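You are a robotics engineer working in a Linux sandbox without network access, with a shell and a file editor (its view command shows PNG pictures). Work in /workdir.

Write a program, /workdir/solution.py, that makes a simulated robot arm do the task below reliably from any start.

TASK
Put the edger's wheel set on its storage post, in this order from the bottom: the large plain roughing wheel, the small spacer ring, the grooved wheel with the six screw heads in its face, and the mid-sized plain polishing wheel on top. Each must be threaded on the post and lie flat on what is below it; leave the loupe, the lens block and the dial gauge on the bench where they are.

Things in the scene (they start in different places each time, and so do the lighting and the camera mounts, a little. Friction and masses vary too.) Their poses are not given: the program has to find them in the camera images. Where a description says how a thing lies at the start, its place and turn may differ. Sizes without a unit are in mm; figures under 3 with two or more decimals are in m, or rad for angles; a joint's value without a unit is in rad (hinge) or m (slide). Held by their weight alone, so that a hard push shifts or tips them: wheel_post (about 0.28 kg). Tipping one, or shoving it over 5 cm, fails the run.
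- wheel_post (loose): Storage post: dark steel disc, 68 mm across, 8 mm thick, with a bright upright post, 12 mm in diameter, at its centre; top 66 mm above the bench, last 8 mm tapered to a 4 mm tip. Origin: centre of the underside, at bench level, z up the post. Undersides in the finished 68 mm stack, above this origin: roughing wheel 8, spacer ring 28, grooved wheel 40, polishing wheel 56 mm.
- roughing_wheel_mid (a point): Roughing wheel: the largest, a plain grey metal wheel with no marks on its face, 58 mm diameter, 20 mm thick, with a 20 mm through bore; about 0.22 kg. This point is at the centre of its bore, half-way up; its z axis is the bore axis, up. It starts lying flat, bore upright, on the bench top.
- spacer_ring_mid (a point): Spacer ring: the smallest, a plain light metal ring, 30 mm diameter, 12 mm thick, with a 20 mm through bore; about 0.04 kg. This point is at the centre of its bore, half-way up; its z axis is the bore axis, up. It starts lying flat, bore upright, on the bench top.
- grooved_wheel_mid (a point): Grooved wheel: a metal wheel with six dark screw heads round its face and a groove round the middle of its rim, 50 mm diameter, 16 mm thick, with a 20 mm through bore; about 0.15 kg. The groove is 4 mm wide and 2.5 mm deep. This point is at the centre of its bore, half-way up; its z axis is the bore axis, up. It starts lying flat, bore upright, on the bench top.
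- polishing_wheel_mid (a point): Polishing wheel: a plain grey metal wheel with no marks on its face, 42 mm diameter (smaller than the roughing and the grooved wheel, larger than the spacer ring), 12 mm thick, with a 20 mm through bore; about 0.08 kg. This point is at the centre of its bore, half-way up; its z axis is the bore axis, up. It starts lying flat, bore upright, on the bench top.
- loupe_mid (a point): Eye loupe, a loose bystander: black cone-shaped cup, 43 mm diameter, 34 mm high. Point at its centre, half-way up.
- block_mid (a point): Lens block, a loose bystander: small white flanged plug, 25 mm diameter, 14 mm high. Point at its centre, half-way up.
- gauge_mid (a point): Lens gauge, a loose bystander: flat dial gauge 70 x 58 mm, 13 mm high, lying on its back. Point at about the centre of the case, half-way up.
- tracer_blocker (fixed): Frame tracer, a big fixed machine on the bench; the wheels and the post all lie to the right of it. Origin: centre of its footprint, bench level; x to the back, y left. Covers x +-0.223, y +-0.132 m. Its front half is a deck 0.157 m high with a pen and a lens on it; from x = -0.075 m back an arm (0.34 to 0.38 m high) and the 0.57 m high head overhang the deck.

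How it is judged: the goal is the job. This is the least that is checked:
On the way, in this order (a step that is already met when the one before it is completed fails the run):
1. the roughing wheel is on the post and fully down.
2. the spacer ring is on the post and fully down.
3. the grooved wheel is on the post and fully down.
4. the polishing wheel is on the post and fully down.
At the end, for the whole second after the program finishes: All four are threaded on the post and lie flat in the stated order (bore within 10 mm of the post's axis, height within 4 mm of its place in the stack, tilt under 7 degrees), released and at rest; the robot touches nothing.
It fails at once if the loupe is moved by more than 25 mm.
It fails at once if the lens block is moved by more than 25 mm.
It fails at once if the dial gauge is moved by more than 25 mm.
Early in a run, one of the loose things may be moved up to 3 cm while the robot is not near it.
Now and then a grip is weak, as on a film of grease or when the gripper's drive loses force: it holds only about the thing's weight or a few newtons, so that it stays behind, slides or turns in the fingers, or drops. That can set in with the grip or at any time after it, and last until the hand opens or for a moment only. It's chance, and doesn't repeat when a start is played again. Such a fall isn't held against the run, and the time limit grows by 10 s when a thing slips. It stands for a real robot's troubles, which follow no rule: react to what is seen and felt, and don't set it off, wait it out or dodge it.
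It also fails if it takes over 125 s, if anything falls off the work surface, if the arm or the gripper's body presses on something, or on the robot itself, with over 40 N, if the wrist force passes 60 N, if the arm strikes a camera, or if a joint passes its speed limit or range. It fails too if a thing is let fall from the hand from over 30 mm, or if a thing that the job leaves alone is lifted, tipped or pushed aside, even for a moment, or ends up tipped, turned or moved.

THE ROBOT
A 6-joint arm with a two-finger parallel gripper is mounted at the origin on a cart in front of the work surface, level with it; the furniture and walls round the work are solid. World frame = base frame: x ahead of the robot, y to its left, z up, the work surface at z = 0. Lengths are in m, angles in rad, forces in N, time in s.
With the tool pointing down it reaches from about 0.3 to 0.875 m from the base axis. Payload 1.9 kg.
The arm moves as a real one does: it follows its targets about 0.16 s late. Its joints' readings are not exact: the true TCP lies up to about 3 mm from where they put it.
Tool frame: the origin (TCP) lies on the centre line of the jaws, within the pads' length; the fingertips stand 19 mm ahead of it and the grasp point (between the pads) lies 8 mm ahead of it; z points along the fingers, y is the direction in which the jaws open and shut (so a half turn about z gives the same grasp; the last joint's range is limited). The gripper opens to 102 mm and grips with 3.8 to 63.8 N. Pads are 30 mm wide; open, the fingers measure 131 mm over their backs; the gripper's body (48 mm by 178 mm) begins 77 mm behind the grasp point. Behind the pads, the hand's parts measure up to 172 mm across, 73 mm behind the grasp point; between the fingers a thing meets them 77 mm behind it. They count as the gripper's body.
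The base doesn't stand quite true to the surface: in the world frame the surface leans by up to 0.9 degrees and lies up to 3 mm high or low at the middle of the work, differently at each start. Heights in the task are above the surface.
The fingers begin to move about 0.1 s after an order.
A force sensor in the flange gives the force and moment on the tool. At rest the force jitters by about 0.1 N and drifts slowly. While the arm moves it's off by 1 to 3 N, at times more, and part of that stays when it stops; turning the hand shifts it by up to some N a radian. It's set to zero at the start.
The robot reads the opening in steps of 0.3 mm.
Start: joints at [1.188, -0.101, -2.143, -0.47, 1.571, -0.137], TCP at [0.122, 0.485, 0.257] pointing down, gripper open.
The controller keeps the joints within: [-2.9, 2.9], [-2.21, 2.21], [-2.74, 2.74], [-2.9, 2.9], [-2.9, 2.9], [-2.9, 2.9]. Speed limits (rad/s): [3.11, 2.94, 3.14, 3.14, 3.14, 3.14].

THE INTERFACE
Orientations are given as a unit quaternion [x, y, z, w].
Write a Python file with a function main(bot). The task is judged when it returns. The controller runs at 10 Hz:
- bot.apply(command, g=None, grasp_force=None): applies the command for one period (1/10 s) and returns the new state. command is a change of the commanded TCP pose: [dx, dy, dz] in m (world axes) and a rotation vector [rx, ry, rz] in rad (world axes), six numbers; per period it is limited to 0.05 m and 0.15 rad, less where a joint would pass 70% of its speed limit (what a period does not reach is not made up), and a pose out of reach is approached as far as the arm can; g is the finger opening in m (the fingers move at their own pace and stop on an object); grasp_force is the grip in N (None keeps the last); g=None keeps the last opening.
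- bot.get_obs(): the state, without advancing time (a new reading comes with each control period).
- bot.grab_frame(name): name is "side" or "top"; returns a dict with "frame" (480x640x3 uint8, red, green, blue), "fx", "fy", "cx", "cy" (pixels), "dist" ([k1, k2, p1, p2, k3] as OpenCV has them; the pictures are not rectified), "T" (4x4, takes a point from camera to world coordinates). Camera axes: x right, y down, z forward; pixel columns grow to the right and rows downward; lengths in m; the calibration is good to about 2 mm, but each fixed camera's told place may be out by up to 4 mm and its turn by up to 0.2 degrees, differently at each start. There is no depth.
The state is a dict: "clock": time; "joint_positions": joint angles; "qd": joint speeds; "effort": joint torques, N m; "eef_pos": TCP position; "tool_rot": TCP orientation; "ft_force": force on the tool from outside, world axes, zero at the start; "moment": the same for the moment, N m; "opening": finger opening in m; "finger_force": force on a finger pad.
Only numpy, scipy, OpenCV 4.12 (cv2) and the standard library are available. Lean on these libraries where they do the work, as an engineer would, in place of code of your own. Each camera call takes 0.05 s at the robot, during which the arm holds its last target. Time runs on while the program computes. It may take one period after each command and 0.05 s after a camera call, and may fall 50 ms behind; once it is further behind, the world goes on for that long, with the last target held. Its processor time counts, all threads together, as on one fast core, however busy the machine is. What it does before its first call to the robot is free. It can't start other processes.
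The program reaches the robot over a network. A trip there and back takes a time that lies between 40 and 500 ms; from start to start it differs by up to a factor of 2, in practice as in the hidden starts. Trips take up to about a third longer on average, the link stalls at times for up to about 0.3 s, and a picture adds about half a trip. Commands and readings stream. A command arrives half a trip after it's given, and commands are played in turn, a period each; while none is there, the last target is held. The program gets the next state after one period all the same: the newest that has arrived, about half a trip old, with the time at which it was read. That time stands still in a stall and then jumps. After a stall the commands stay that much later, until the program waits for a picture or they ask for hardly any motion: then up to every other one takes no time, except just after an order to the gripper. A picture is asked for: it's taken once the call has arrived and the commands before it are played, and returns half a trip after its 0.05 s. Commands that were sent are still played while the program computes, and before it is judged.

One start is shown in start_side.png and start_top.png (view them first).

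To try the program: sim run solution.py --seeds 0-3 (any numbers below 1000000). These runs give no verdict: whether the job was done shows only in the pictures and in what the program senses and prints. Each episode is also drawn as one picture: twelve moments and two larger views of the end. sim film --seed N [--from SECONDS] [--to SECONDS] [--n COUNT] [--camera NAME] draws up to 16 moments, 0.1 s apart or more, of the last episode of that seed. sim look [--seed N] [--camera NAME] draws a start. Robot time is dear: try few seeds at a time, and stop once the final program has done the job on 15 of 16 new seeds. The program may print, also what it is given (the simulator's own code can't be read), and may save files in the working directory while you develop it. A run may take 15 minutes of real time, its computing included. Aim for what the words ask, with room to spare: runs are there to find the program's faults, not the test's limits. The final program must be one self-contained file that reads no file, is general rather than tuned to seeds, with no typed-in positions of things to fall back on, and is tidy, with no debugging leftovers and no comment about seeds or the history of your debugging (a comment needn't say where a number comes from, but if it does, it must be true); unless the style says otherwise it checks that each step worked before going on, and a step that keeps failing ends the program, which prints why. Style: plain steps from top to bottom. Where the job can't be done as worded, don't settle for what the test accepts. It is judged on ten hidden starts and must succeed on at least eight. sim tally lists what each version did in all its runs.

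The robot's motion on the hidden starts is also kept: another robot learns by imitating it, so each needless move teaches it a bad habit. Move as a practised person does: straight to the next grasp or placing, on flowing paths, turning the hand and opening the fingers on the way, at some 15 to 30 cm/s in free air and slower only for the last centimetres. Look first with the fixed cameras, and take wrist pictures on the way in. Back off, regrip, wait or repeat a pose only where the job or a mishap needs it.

View /workdir/start_side.png

View /workdir/start_top.png

```bash
cd /workdir; ls -la; sim --help; python3 -V; nproc
```

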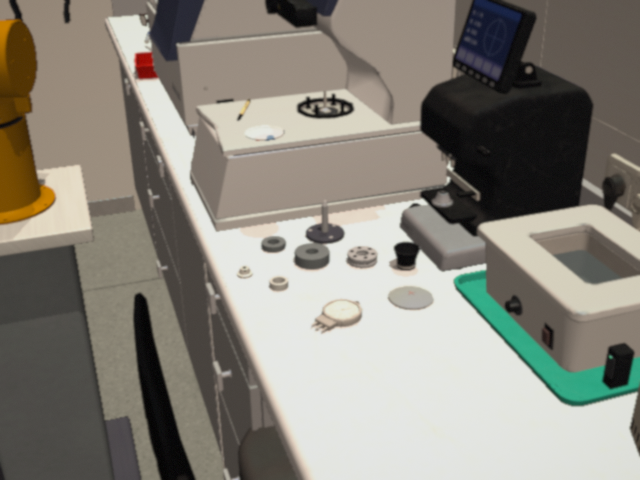

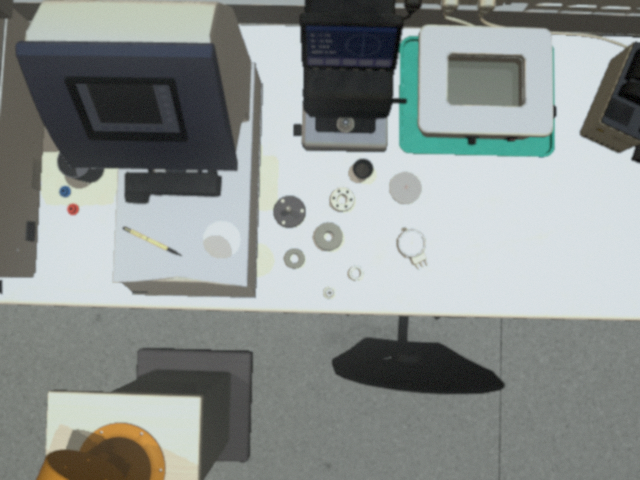

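```text
total 780
drwxr-xr-x  3 agent agent   4096 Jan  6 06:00 .
drwxr-xr-x 23 root  root    4096 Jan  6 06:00 ..
drwxr-xr-x  2 agent agent   4096 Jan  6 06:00 pics
-rw-r--r--  1 agent agent 352947 Jan  1  1970 start_side.png
-rw-r--r--  1 agent agent 427889 Jan  1  1970 start_top.png
usage: sim [-h] {run,look,film,tally} ...

positional arguments:
  {run,look,film,tally}

options:
  -h, --help            show this help message and exit
Python 3.13.15
4
```

```bash
cd /workdir; for c in run look film tally; do sim $c --help; done; ls pics
cat > cap.py <<'E'
import numpy as np, pickle, os, time
def main(bot):
    o=bot.get_obs(); print(o)
    fr={n:[bot.grab_frame(n) for _ in range(2)] for n in ("top","side")}
    print(bot.get_obs()['clock'])
    for n in fr: print({k:v for k,v in fr[n][0].items() if k!='frame'})
    os.makedirs('data',exist_ok=True)
    pickle.dump(fr,open('data/%d.pkl'%time.time_ns(),'wb'))
E
sim run cap.py --seeds 0-1; ls data pics
```

```text
usage: sim run [-h] [--seeds SEEDS] [--film] program

positional arguments:
  program

options:
  -h, --help     show this help message and exit
  --seeds SEEDS
  --film
usage: sim look [-h] [--seed SEED] [--camera CAMERA]

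options:
  -h, --help       show this help message and exit
  --seed SEED
  --camera CAMERA
usage: sim film [-h] [--seed SEED] [--from START] [--to STOP] [--n N]
                [--camera CAMERA]

options:
  -h, --help       show this help message and exit
  --seed SEED
  --from START
  --to STOP
  --n N
  --camera CAMERA
usage: sim tally [-h] [program]

positional arguments:
  program

options:
  -h, --help  show this help message and exit
seed 0: ran (1.97 s)
  peaks (forces smoothed over 0.04 s; joint_speed as a share of its limit): {'wrist_N': 0.03, 'joint_speed': 0.0}
  printed:
    {'clock': 0.0, 'joint_positions': array([ 1.18798958, -0.10128837, -2.14261089, -0.46978838,  1.57079931,
           -0.13702723]), 'qd': array([ 0.00179428, -0.00099951, -0.00376782, -0.00148781, -0.00365808,
           -0.00020298]), 'effort': array([ 2.70890860e-02, -1.87523047e+01,  2.10600405e+01, -4.52465440e+00,
           -4.12830557e-03,  1.24215722e-02]), 'eef_pos': array([0.121596  , 0.48482772, 0.2573157 ]), 'tool_rot': array([ 7.88451748e-01,  6.15096501e-01, -3.19883785e-04,  1.83762070e-04]), 'ft_force': array([0., 0., 0.]), 'moment': array([-7.06731205e-05, -9.94393384e-04,  6.01518899e-04]), 'finger_force': 0.0, 'opening': 0.101816}
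    0.6167
    {'fx': 658.5608872942291, 'fy': 658.5608872942291, 'cx': 324.48187598400864, 'cy': 235.83792086863104, 'dist': array([-0.0565328,  0.       ,  0.       ,  0.       ,  0.       ]), 'T': array([[ 0.00409686, -0.9964991 ,  0.08350309,  0.38980815],
           [-0.9999706 , -0.00354125,  0.00680083, -0.39616286],
           [-0.00648132, -0.0835285 , -0.99648431,  1.35730342],
           [ 0.        ,  0.        ,  0.        ,  1.        ]])}
    {'fx': 812.6249652329665, 'fy': 812.6249652329665, 'cx': 313.99163293660075, 'cy': 234.41495930159533, 'dist': array([-0.04684353,  0.        ,  0.        ,  0.        ,  0.        ]), 'T': array([[ 0.94183172, -0.17271185,  0.28831168,  0.10595949],
           [-0.33531088, -0.42470206,  0.84094874, -1.5149132 ],
           [-0.02279525, -0.88870624, -0.45791003,  0.64924875],
           [ 0.        ,  0.        ,  0.        ,  1.        ]])}
seed 1: ran (1.9 s)
  peaks (forces smoothed over 0.04 s; joint_speed as a share of its limit): {'wrist_N': 0.02, 'joint_speed': 0.0}
  printed:
    {'clock': 0.0, 'joint_positions': array([ 1.18800822, -0.10127952, -2.14341466, -0.46980217,  1.57080589,
           -0.13699377]), 'qd': array([-6.78849470e-04,  7.41309043e-04, -3.38365999e-03, -8.69416626e-05,
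            4.16195976e-03,  3.27587622e-03]), 'effort': array([ -0.1906878 , -18.42411461,  19.35009382,  -4.53400775,
             0.02165768,   0.02895805]), 'eef_pos': array([0.12147132, 0.48454667, 0.25688742]), 'tool_rot': array([ 7.88456131e-01,  6.15090512e-01, -6.67049314e-04,  3.81293669e-04]), 'ft_force': array([0., 0., 0.]), 'moment': array([0.01152559, 0.00768328, 0.00434297]), 'finger_force': 0.0, 'opening': 0.101816}
    0.5667
    {'fx': 658.5608872942291, 'fy': 658.5608872942291, 'cx': 324.48187598400864, 'cy': 235.83792086863104, 'dist': array([-0.0565328,  0.       ,  0.       ,  0.       ,  0.       ]), 'T': array([[-0.01926951, -0.99872677,  0.04662104,  0.4084991 ],
           [-0.9997836 ,  0.01888239, -0.00872976, -0.39516607],
           [ 0.00783833, -0.04677917, -0.9988745 ,  1.35258323],
           [ 0.        ,  0.        ,  0.        ,  1.        ]])}
    {'fx': 812.6249652329665, 'fy': 812.6249652329665, 'cx': 313.99163293660075, 'cy': 234.41495930159533, 'dist': array([-0.04684353,  0.        ,  0.        ,  0.        ,  0.        ]), 'T': array([[ 0.94702008, -0.17669853,  0.2681988 ,  0.13178664],
           [-0.32050477, -0.46603619,  0.82467385, -1.50369451],
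           [-0.02072831, -0.86694169, -0.49797835,  0.68396881],
           [ 0.        ,  0.        ,  0.        ,  1.        ]])}
2 run
data:
1799215268280578094.pkl
1799215268314476758.pkl

pics:
```

```bash
cd /workdir; rm data/*; sed -i 's/^    o=bot.*//; /for n in fr: print/d; s/range(2)/range(3)/' cap.py; for s in $(seq 0 15); do sim run cap.py --seeds $s | tail -2 | head -1; mv data/17*.pkl data/s$s.pkl; done; ls . data pics
cat > mont.py <<'E'
import pickle,cv2,numpy as np
for cam,box in (('top',(230,130,470,320)),('side',(210,170,470,360))):
  for b in range(2):
    ims=[]
    for s in range(b*8,b*8+8):
        f=pickle.load(open(f'data/s{s}.pkl','rb'))[cam][0]['frame']
        ims.append(cv2.resize(f[box[1]:box[3],box[0]:box[2],::-1],None,fx=2,fy=2,interpolation=cv2.INTER_CUBIC))
    cv2.imwrite(f'm_{cam}{b}.png',np.vstack([np.hstack(ims[:4]),np.hstack(ims[4:])]))
E
python3 mont.py
```

```text
    0.975
    0.875
    0.7833
    0.6833
    0.75
    0.9417
    0.8833
    0.875
    0.7
    0.95
    0.8667
    0.675
    0.8083
    1.0417
    0.95
    0.9833
.:
cap.py
data
pics
start_side.png
start_top.png

data:
s0.pkl
s1.pkl
s10.pkl
s11.pkl
s12.pkl
s13.pkl
s14.pkl
s15.pkl
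s2.pkl
s3.pkl
s4.pkl
s5.pkl
s6.pkl
s7.pkl
s8.pkl
s9.pkl

pics:
```

View /workdir/m_top0.png

View /workdir/m_top1.png

View /workdir/m_side0.png

View /workdir/m_side1.png

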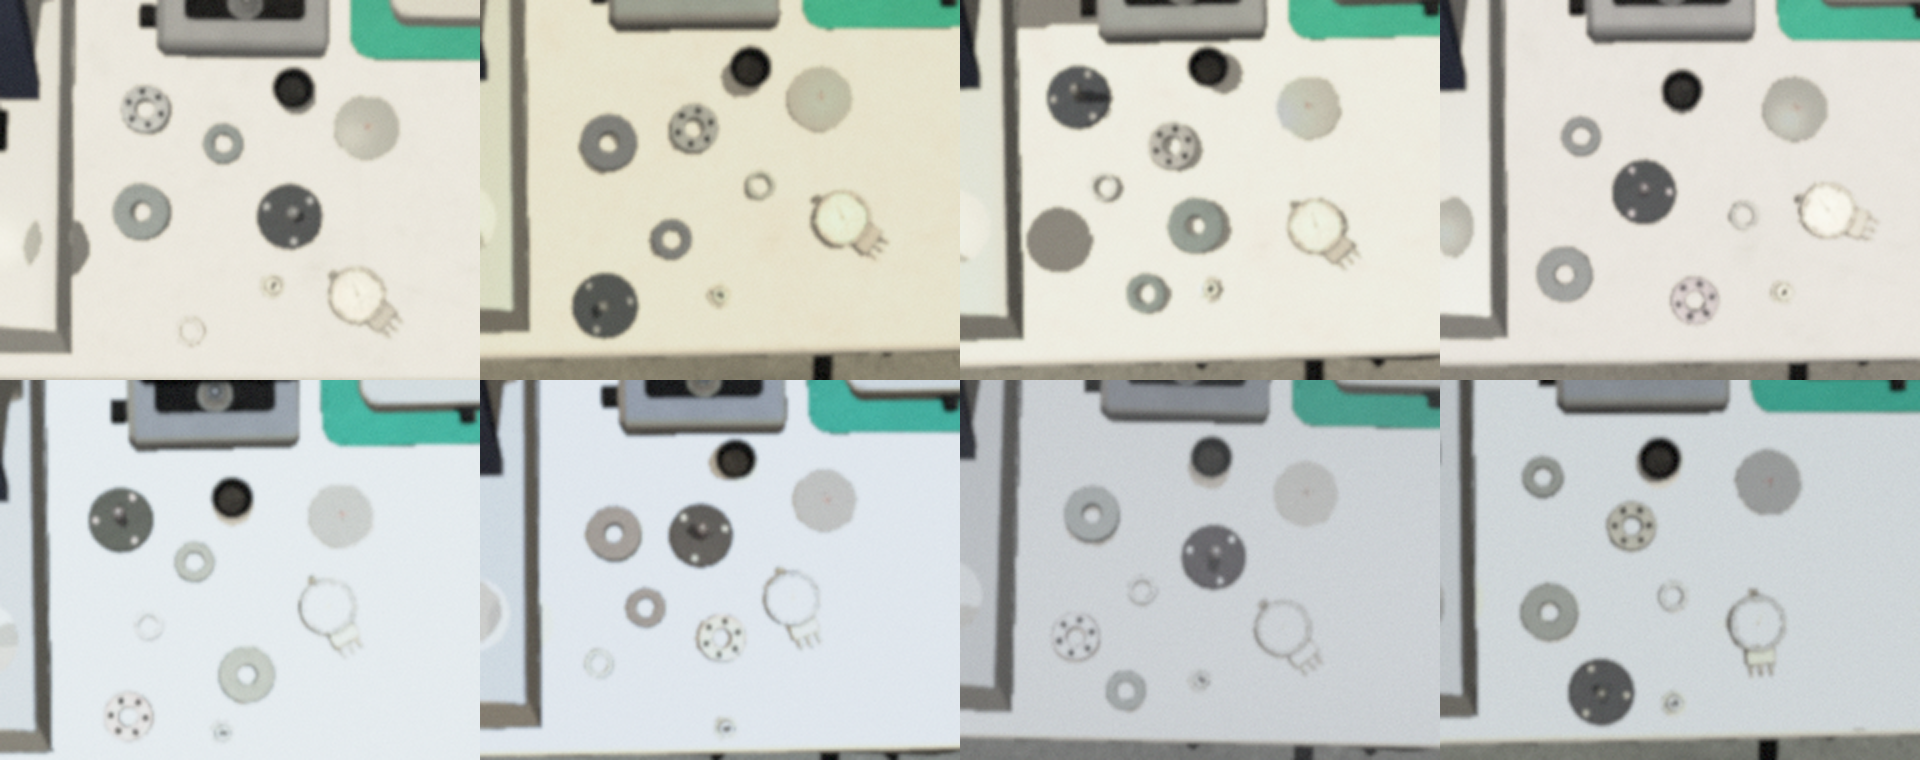

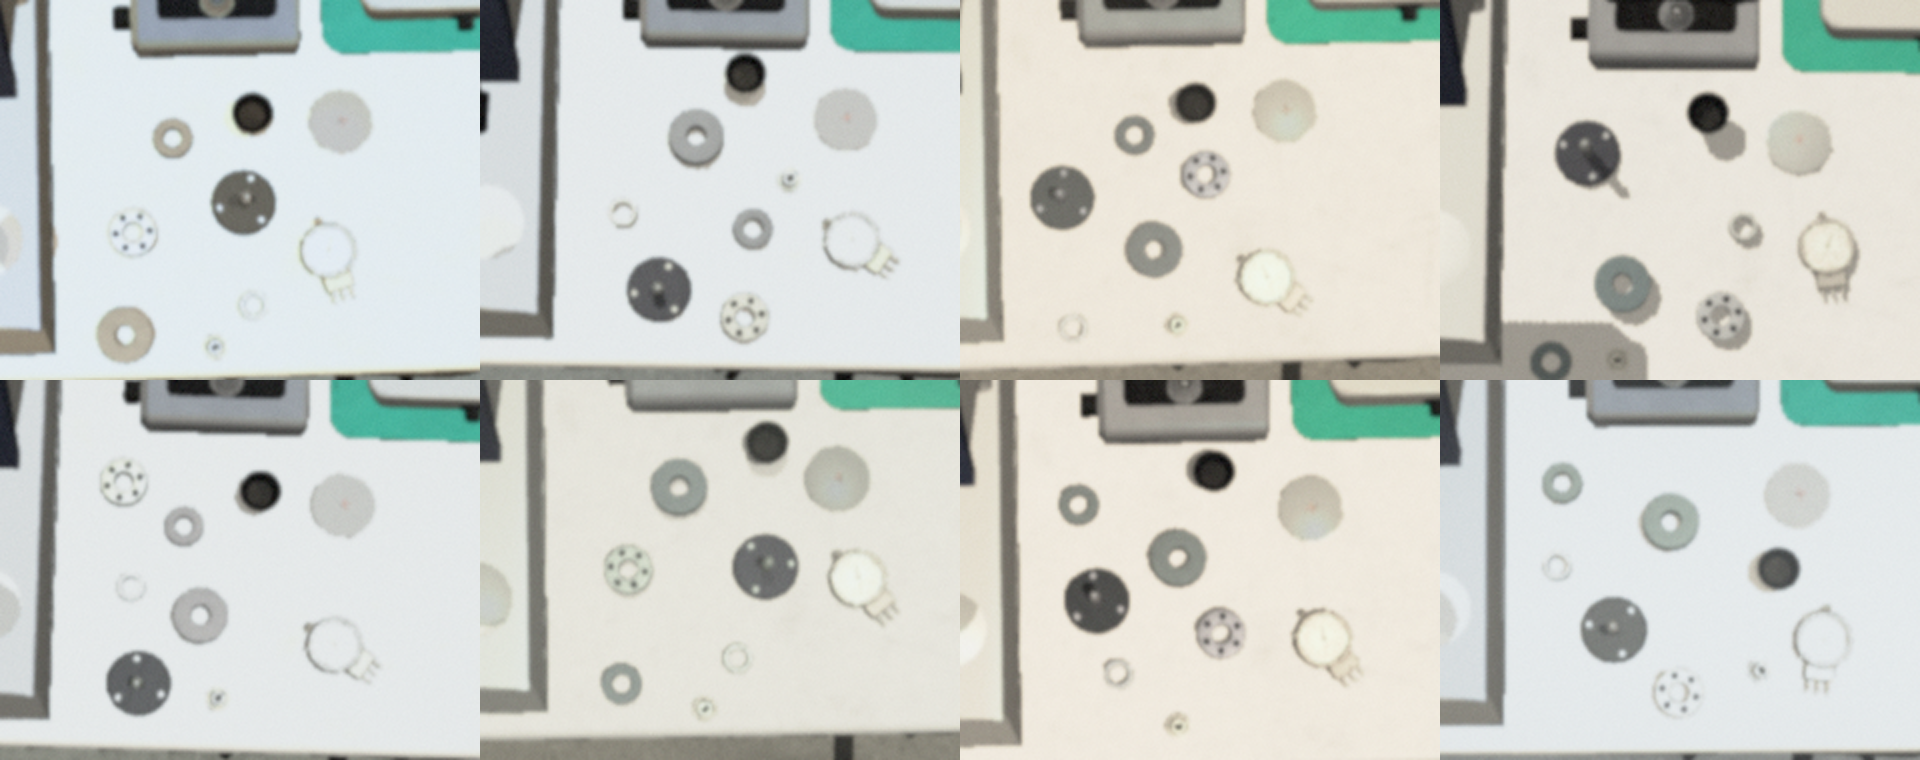

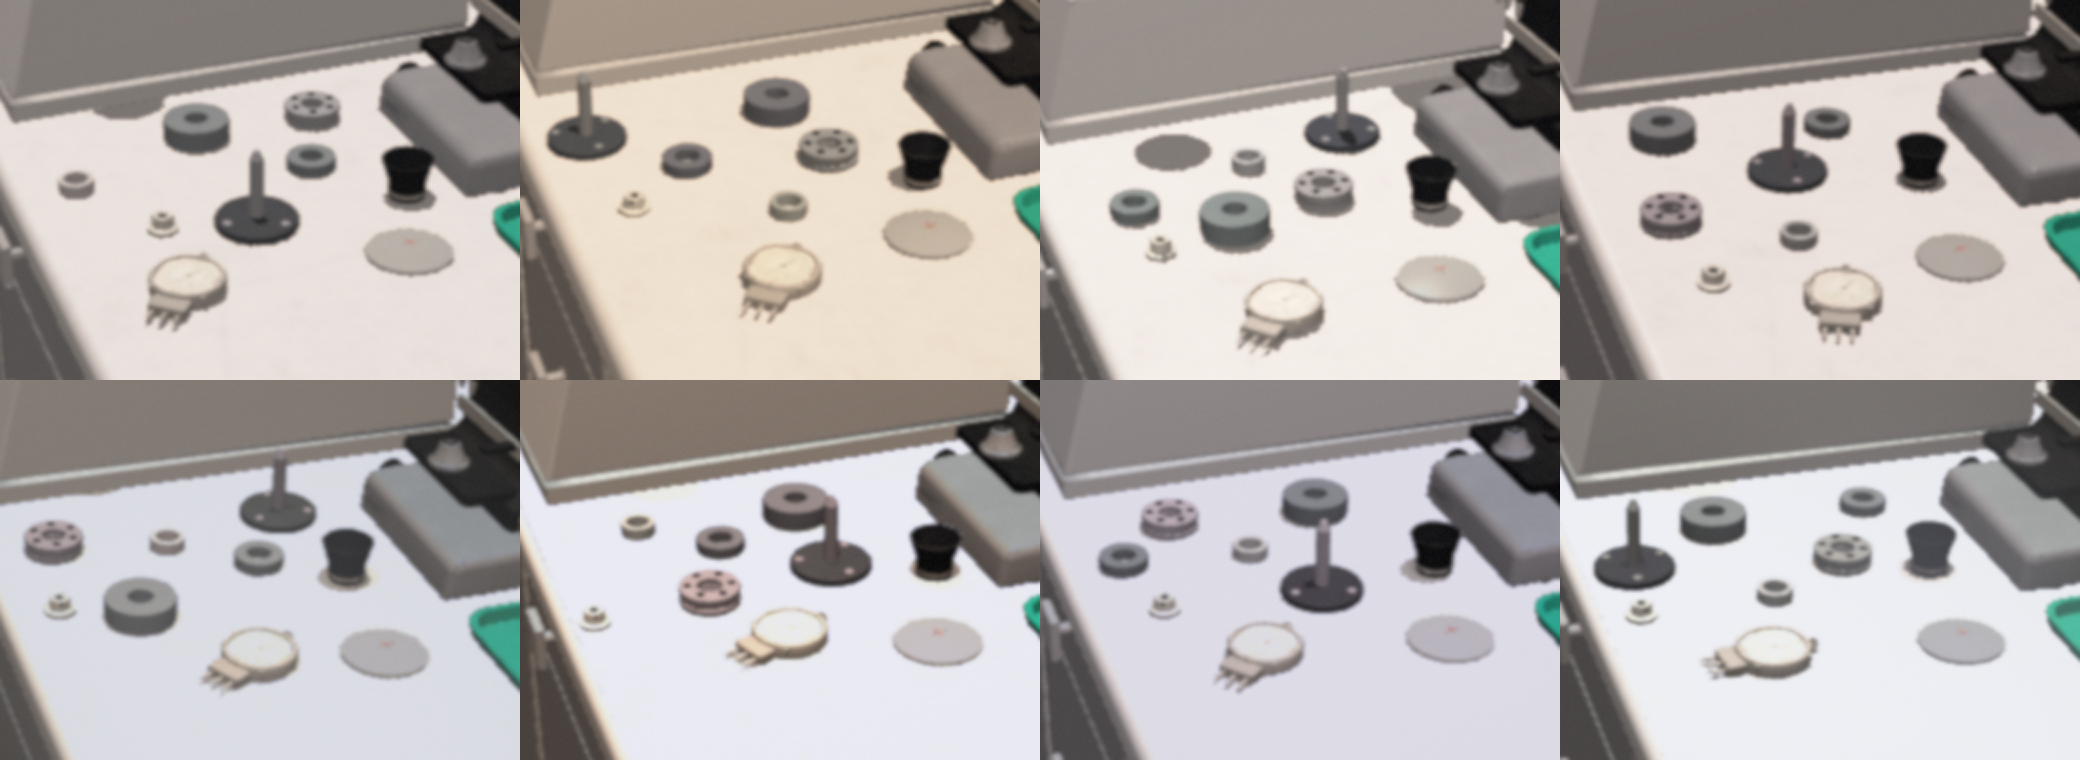

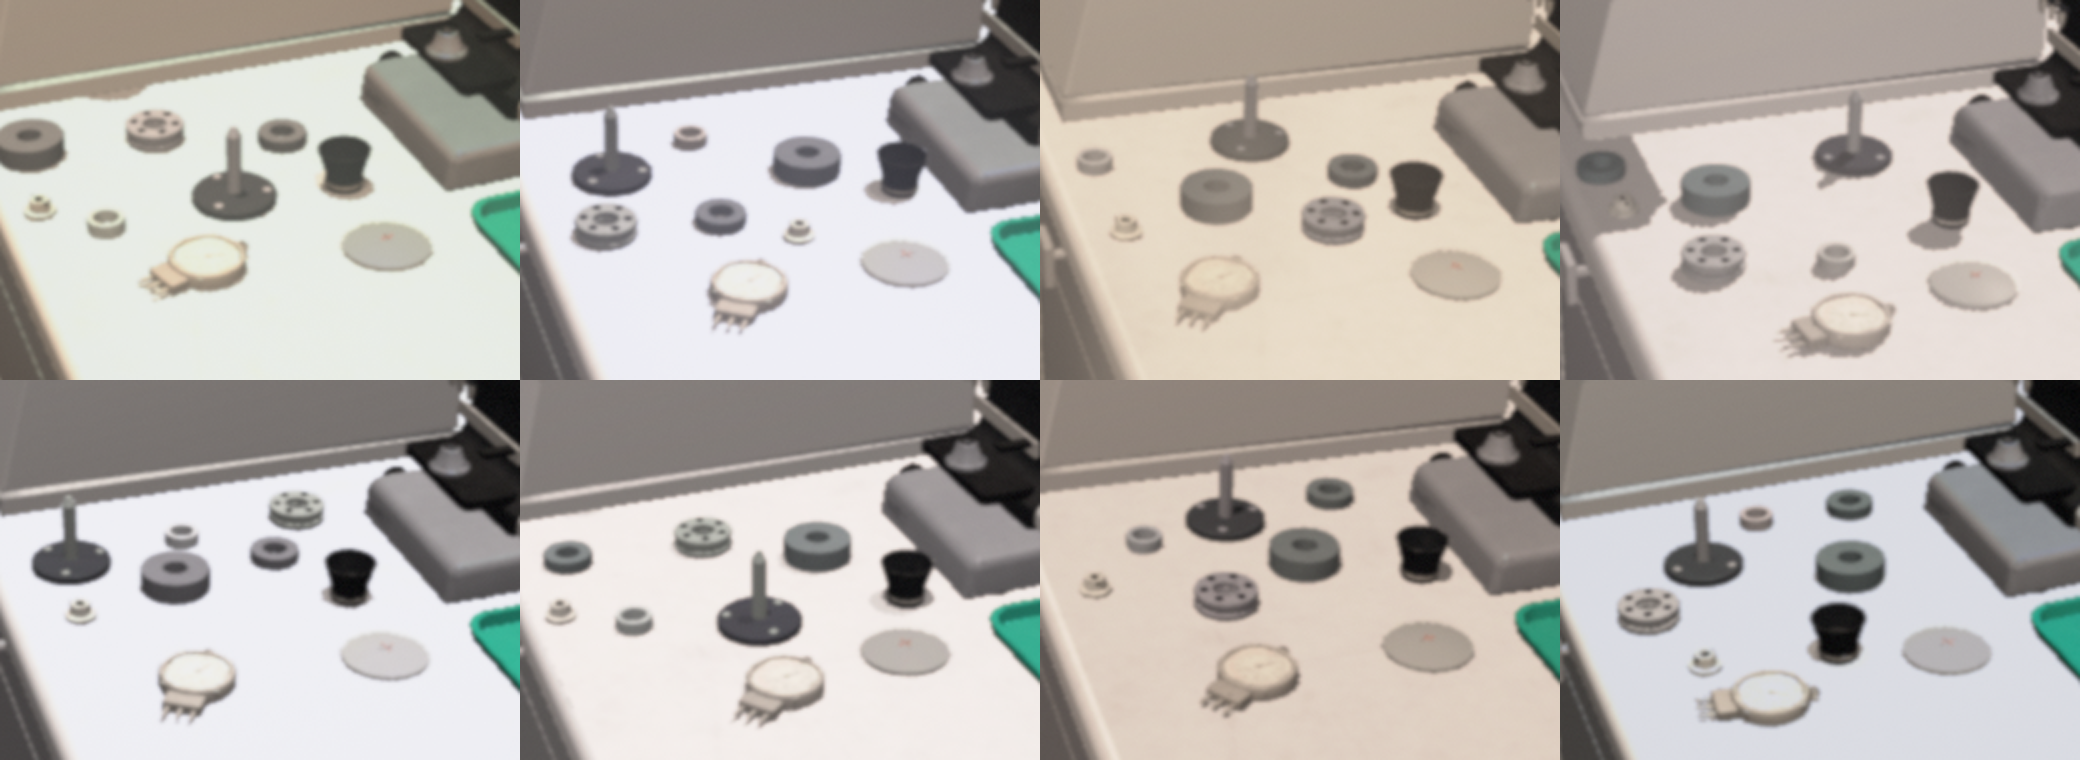

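```bash
cd /workdir; cat > util.py <<'E'
import pickle,cv2,numpy as np
def load(s): return pickle.load(open(f'data/s{s}.pkl','rb'))
def proj(f,P):
    P=np.asarray(P,float);T=f['T'];c=(P-T[:3,3])@T[:3,:3]
    x=c[...,:2]/c[...,2:];r=(x**2).sum(-1,keepdims=True)
    return x*(1+f['dist'][0]*r)*[f['fx'],f['fy']]+[f['cx'],f['cy']]
def back(f,uv,z):
    K=np.array([[f['fx'],0,f['cx']],[0,f['fy'],f['cy']],[0,0,1]])
    n=cv2.undistortPoints(np.array(uv,float).reshape(-1,1,2),K,f['dist']).reshape(-1,2)
    d=np.c_[n,np.ones(len(n))]@f['T'][:3,:3].T;o=f['T'][:3,3]
    return o+d*((z-o[2])/d[:,2])[:,None]
def tri(f1,u1,f2,u2):
    A=0;b=0
    for f,u in((f1,u1),(f2,u2)):
        o=f['T'][:3,3];d=back(f,u,0)[0]-o;d/=np.linalg.norm(d);M=np.eye(3)-np.outer(d,d);A=A+M;b=b+M@o
    return np.linalg.solve(A,b)
E
cat > t.py <<'E'
from util import *
ims=[]
for s in (0,2,11,8):
    d=load(s);f=d['top'][0]
    X,Y=np.meshgrid(np.arange(0.95,0.25,-.001),np.arange(-0.1,-0.75,-.001),indexing='ij')
    uv=proj(f,np.stack([X,Y,0*X],-1)).astype(np.float32)
    im=cv2.remap(f['frame'][...,::-1].copy(),uv[...,0],uv[...,1],cv2.INTER_CUBIC)
    for x in np.arange(.3,.95,.1): r=int(round((.95-x)*1000));cv2.line(im,(0,r),(650,r),(0,0,255));cv2.putText(im,'%.1f'%x,(0,r),0,.5,(255,0,0))
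    for y in np.arange(-.2,-.75,-.1): r=int(round((-.1-y)*1000));cv2.line(im,(r,0),(r,700),(0,0,255));cv2.putText(im,'%.1f'%y,(r,690),0,.5,(255,0,0))
    ims.append(im)
cv2.imwrite('o.png',np.vstack([np.hstack(ims[:2]),np.hstack(ims[2:])]))
d=load(0)
cv2.imwrite('o2.png',cv2.resize(np.hstack([d['top'][0]['frame'],d['side'][0]['frame']])[...,::-1],None,fx=1.5,fy=1.5,interpolation=cv2.INTER_CUBIC))
for s in range(16):
    d=load(s);print(s,[np.std(d[c][0]['frame'].astype(float)-d[c][1]['frame']).round(2) for c in d],[np.abs(d[c][0]['T']-d[c][1]['T']).max() for c in d])
E
python3 t.py
```

View /workdir/o.png

View /workdir/o2.png

```text
0 [np.float64(2.51), np.float64(1.06)] [np.float64(0.0), np.float64(0.0)]
1 [np.float64(2.69), np.float64(1.04)] [np.float64(0.0), np.float64(0.0)]
2 [np.float64(2.58), np.float64(1.01)] [np.float64(0.0), np.float64(0.0)]
3 [np.float64(2.57), np.float64(1.1)] [np.float64(0.0), np.float64(0.0)]
4 [np.float64(2.49), np.float64(0.99)] [np.float64(0.0), np.float64(0.0)]
5 [np.float64(2.56), np.float64(1.11)] [np.float64(0.0), np.float64(0.0)]
6 [np.float64(2.6), np.float64(1.09)] [np.float64(0.0), np.float64(0.0)]
7 [np.float64(2.86), np.float64(1.01)] [np.float64(0.0), np.float64(0.0)]
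8 [np.float64(2.5), np.float64(0.95)] [np.float64(0.0), np.float64(0.0)]
9 [np.float64(2.58), np.float64(0.95)] [np.float64(0.0), np.float64(0.0)]
10 [np.float64(2.31), np.float64(0.95)] [np.float64(0.0), np.float64(0.0)]
11 [np.float64(2.67), np.float64(0.99)] [np.float64(0.0), np.float64(0.0)]
12 [np.float64(2.58), np.float64(1.08)] [np.float64(0.0), np.float64(0.0)]
13 [np.float64(2.32), np.float64(1.04)] [np.float64(0.0), np.float64(0.0)]
14 [np.float64(2.5), np.float64(1.1)] [np.float64(0.0), np.float64(0.0)]
15 [np.float64(2.21), np.float64(1.12)] [np.float64(0.0), np.float64(0.0)]
```

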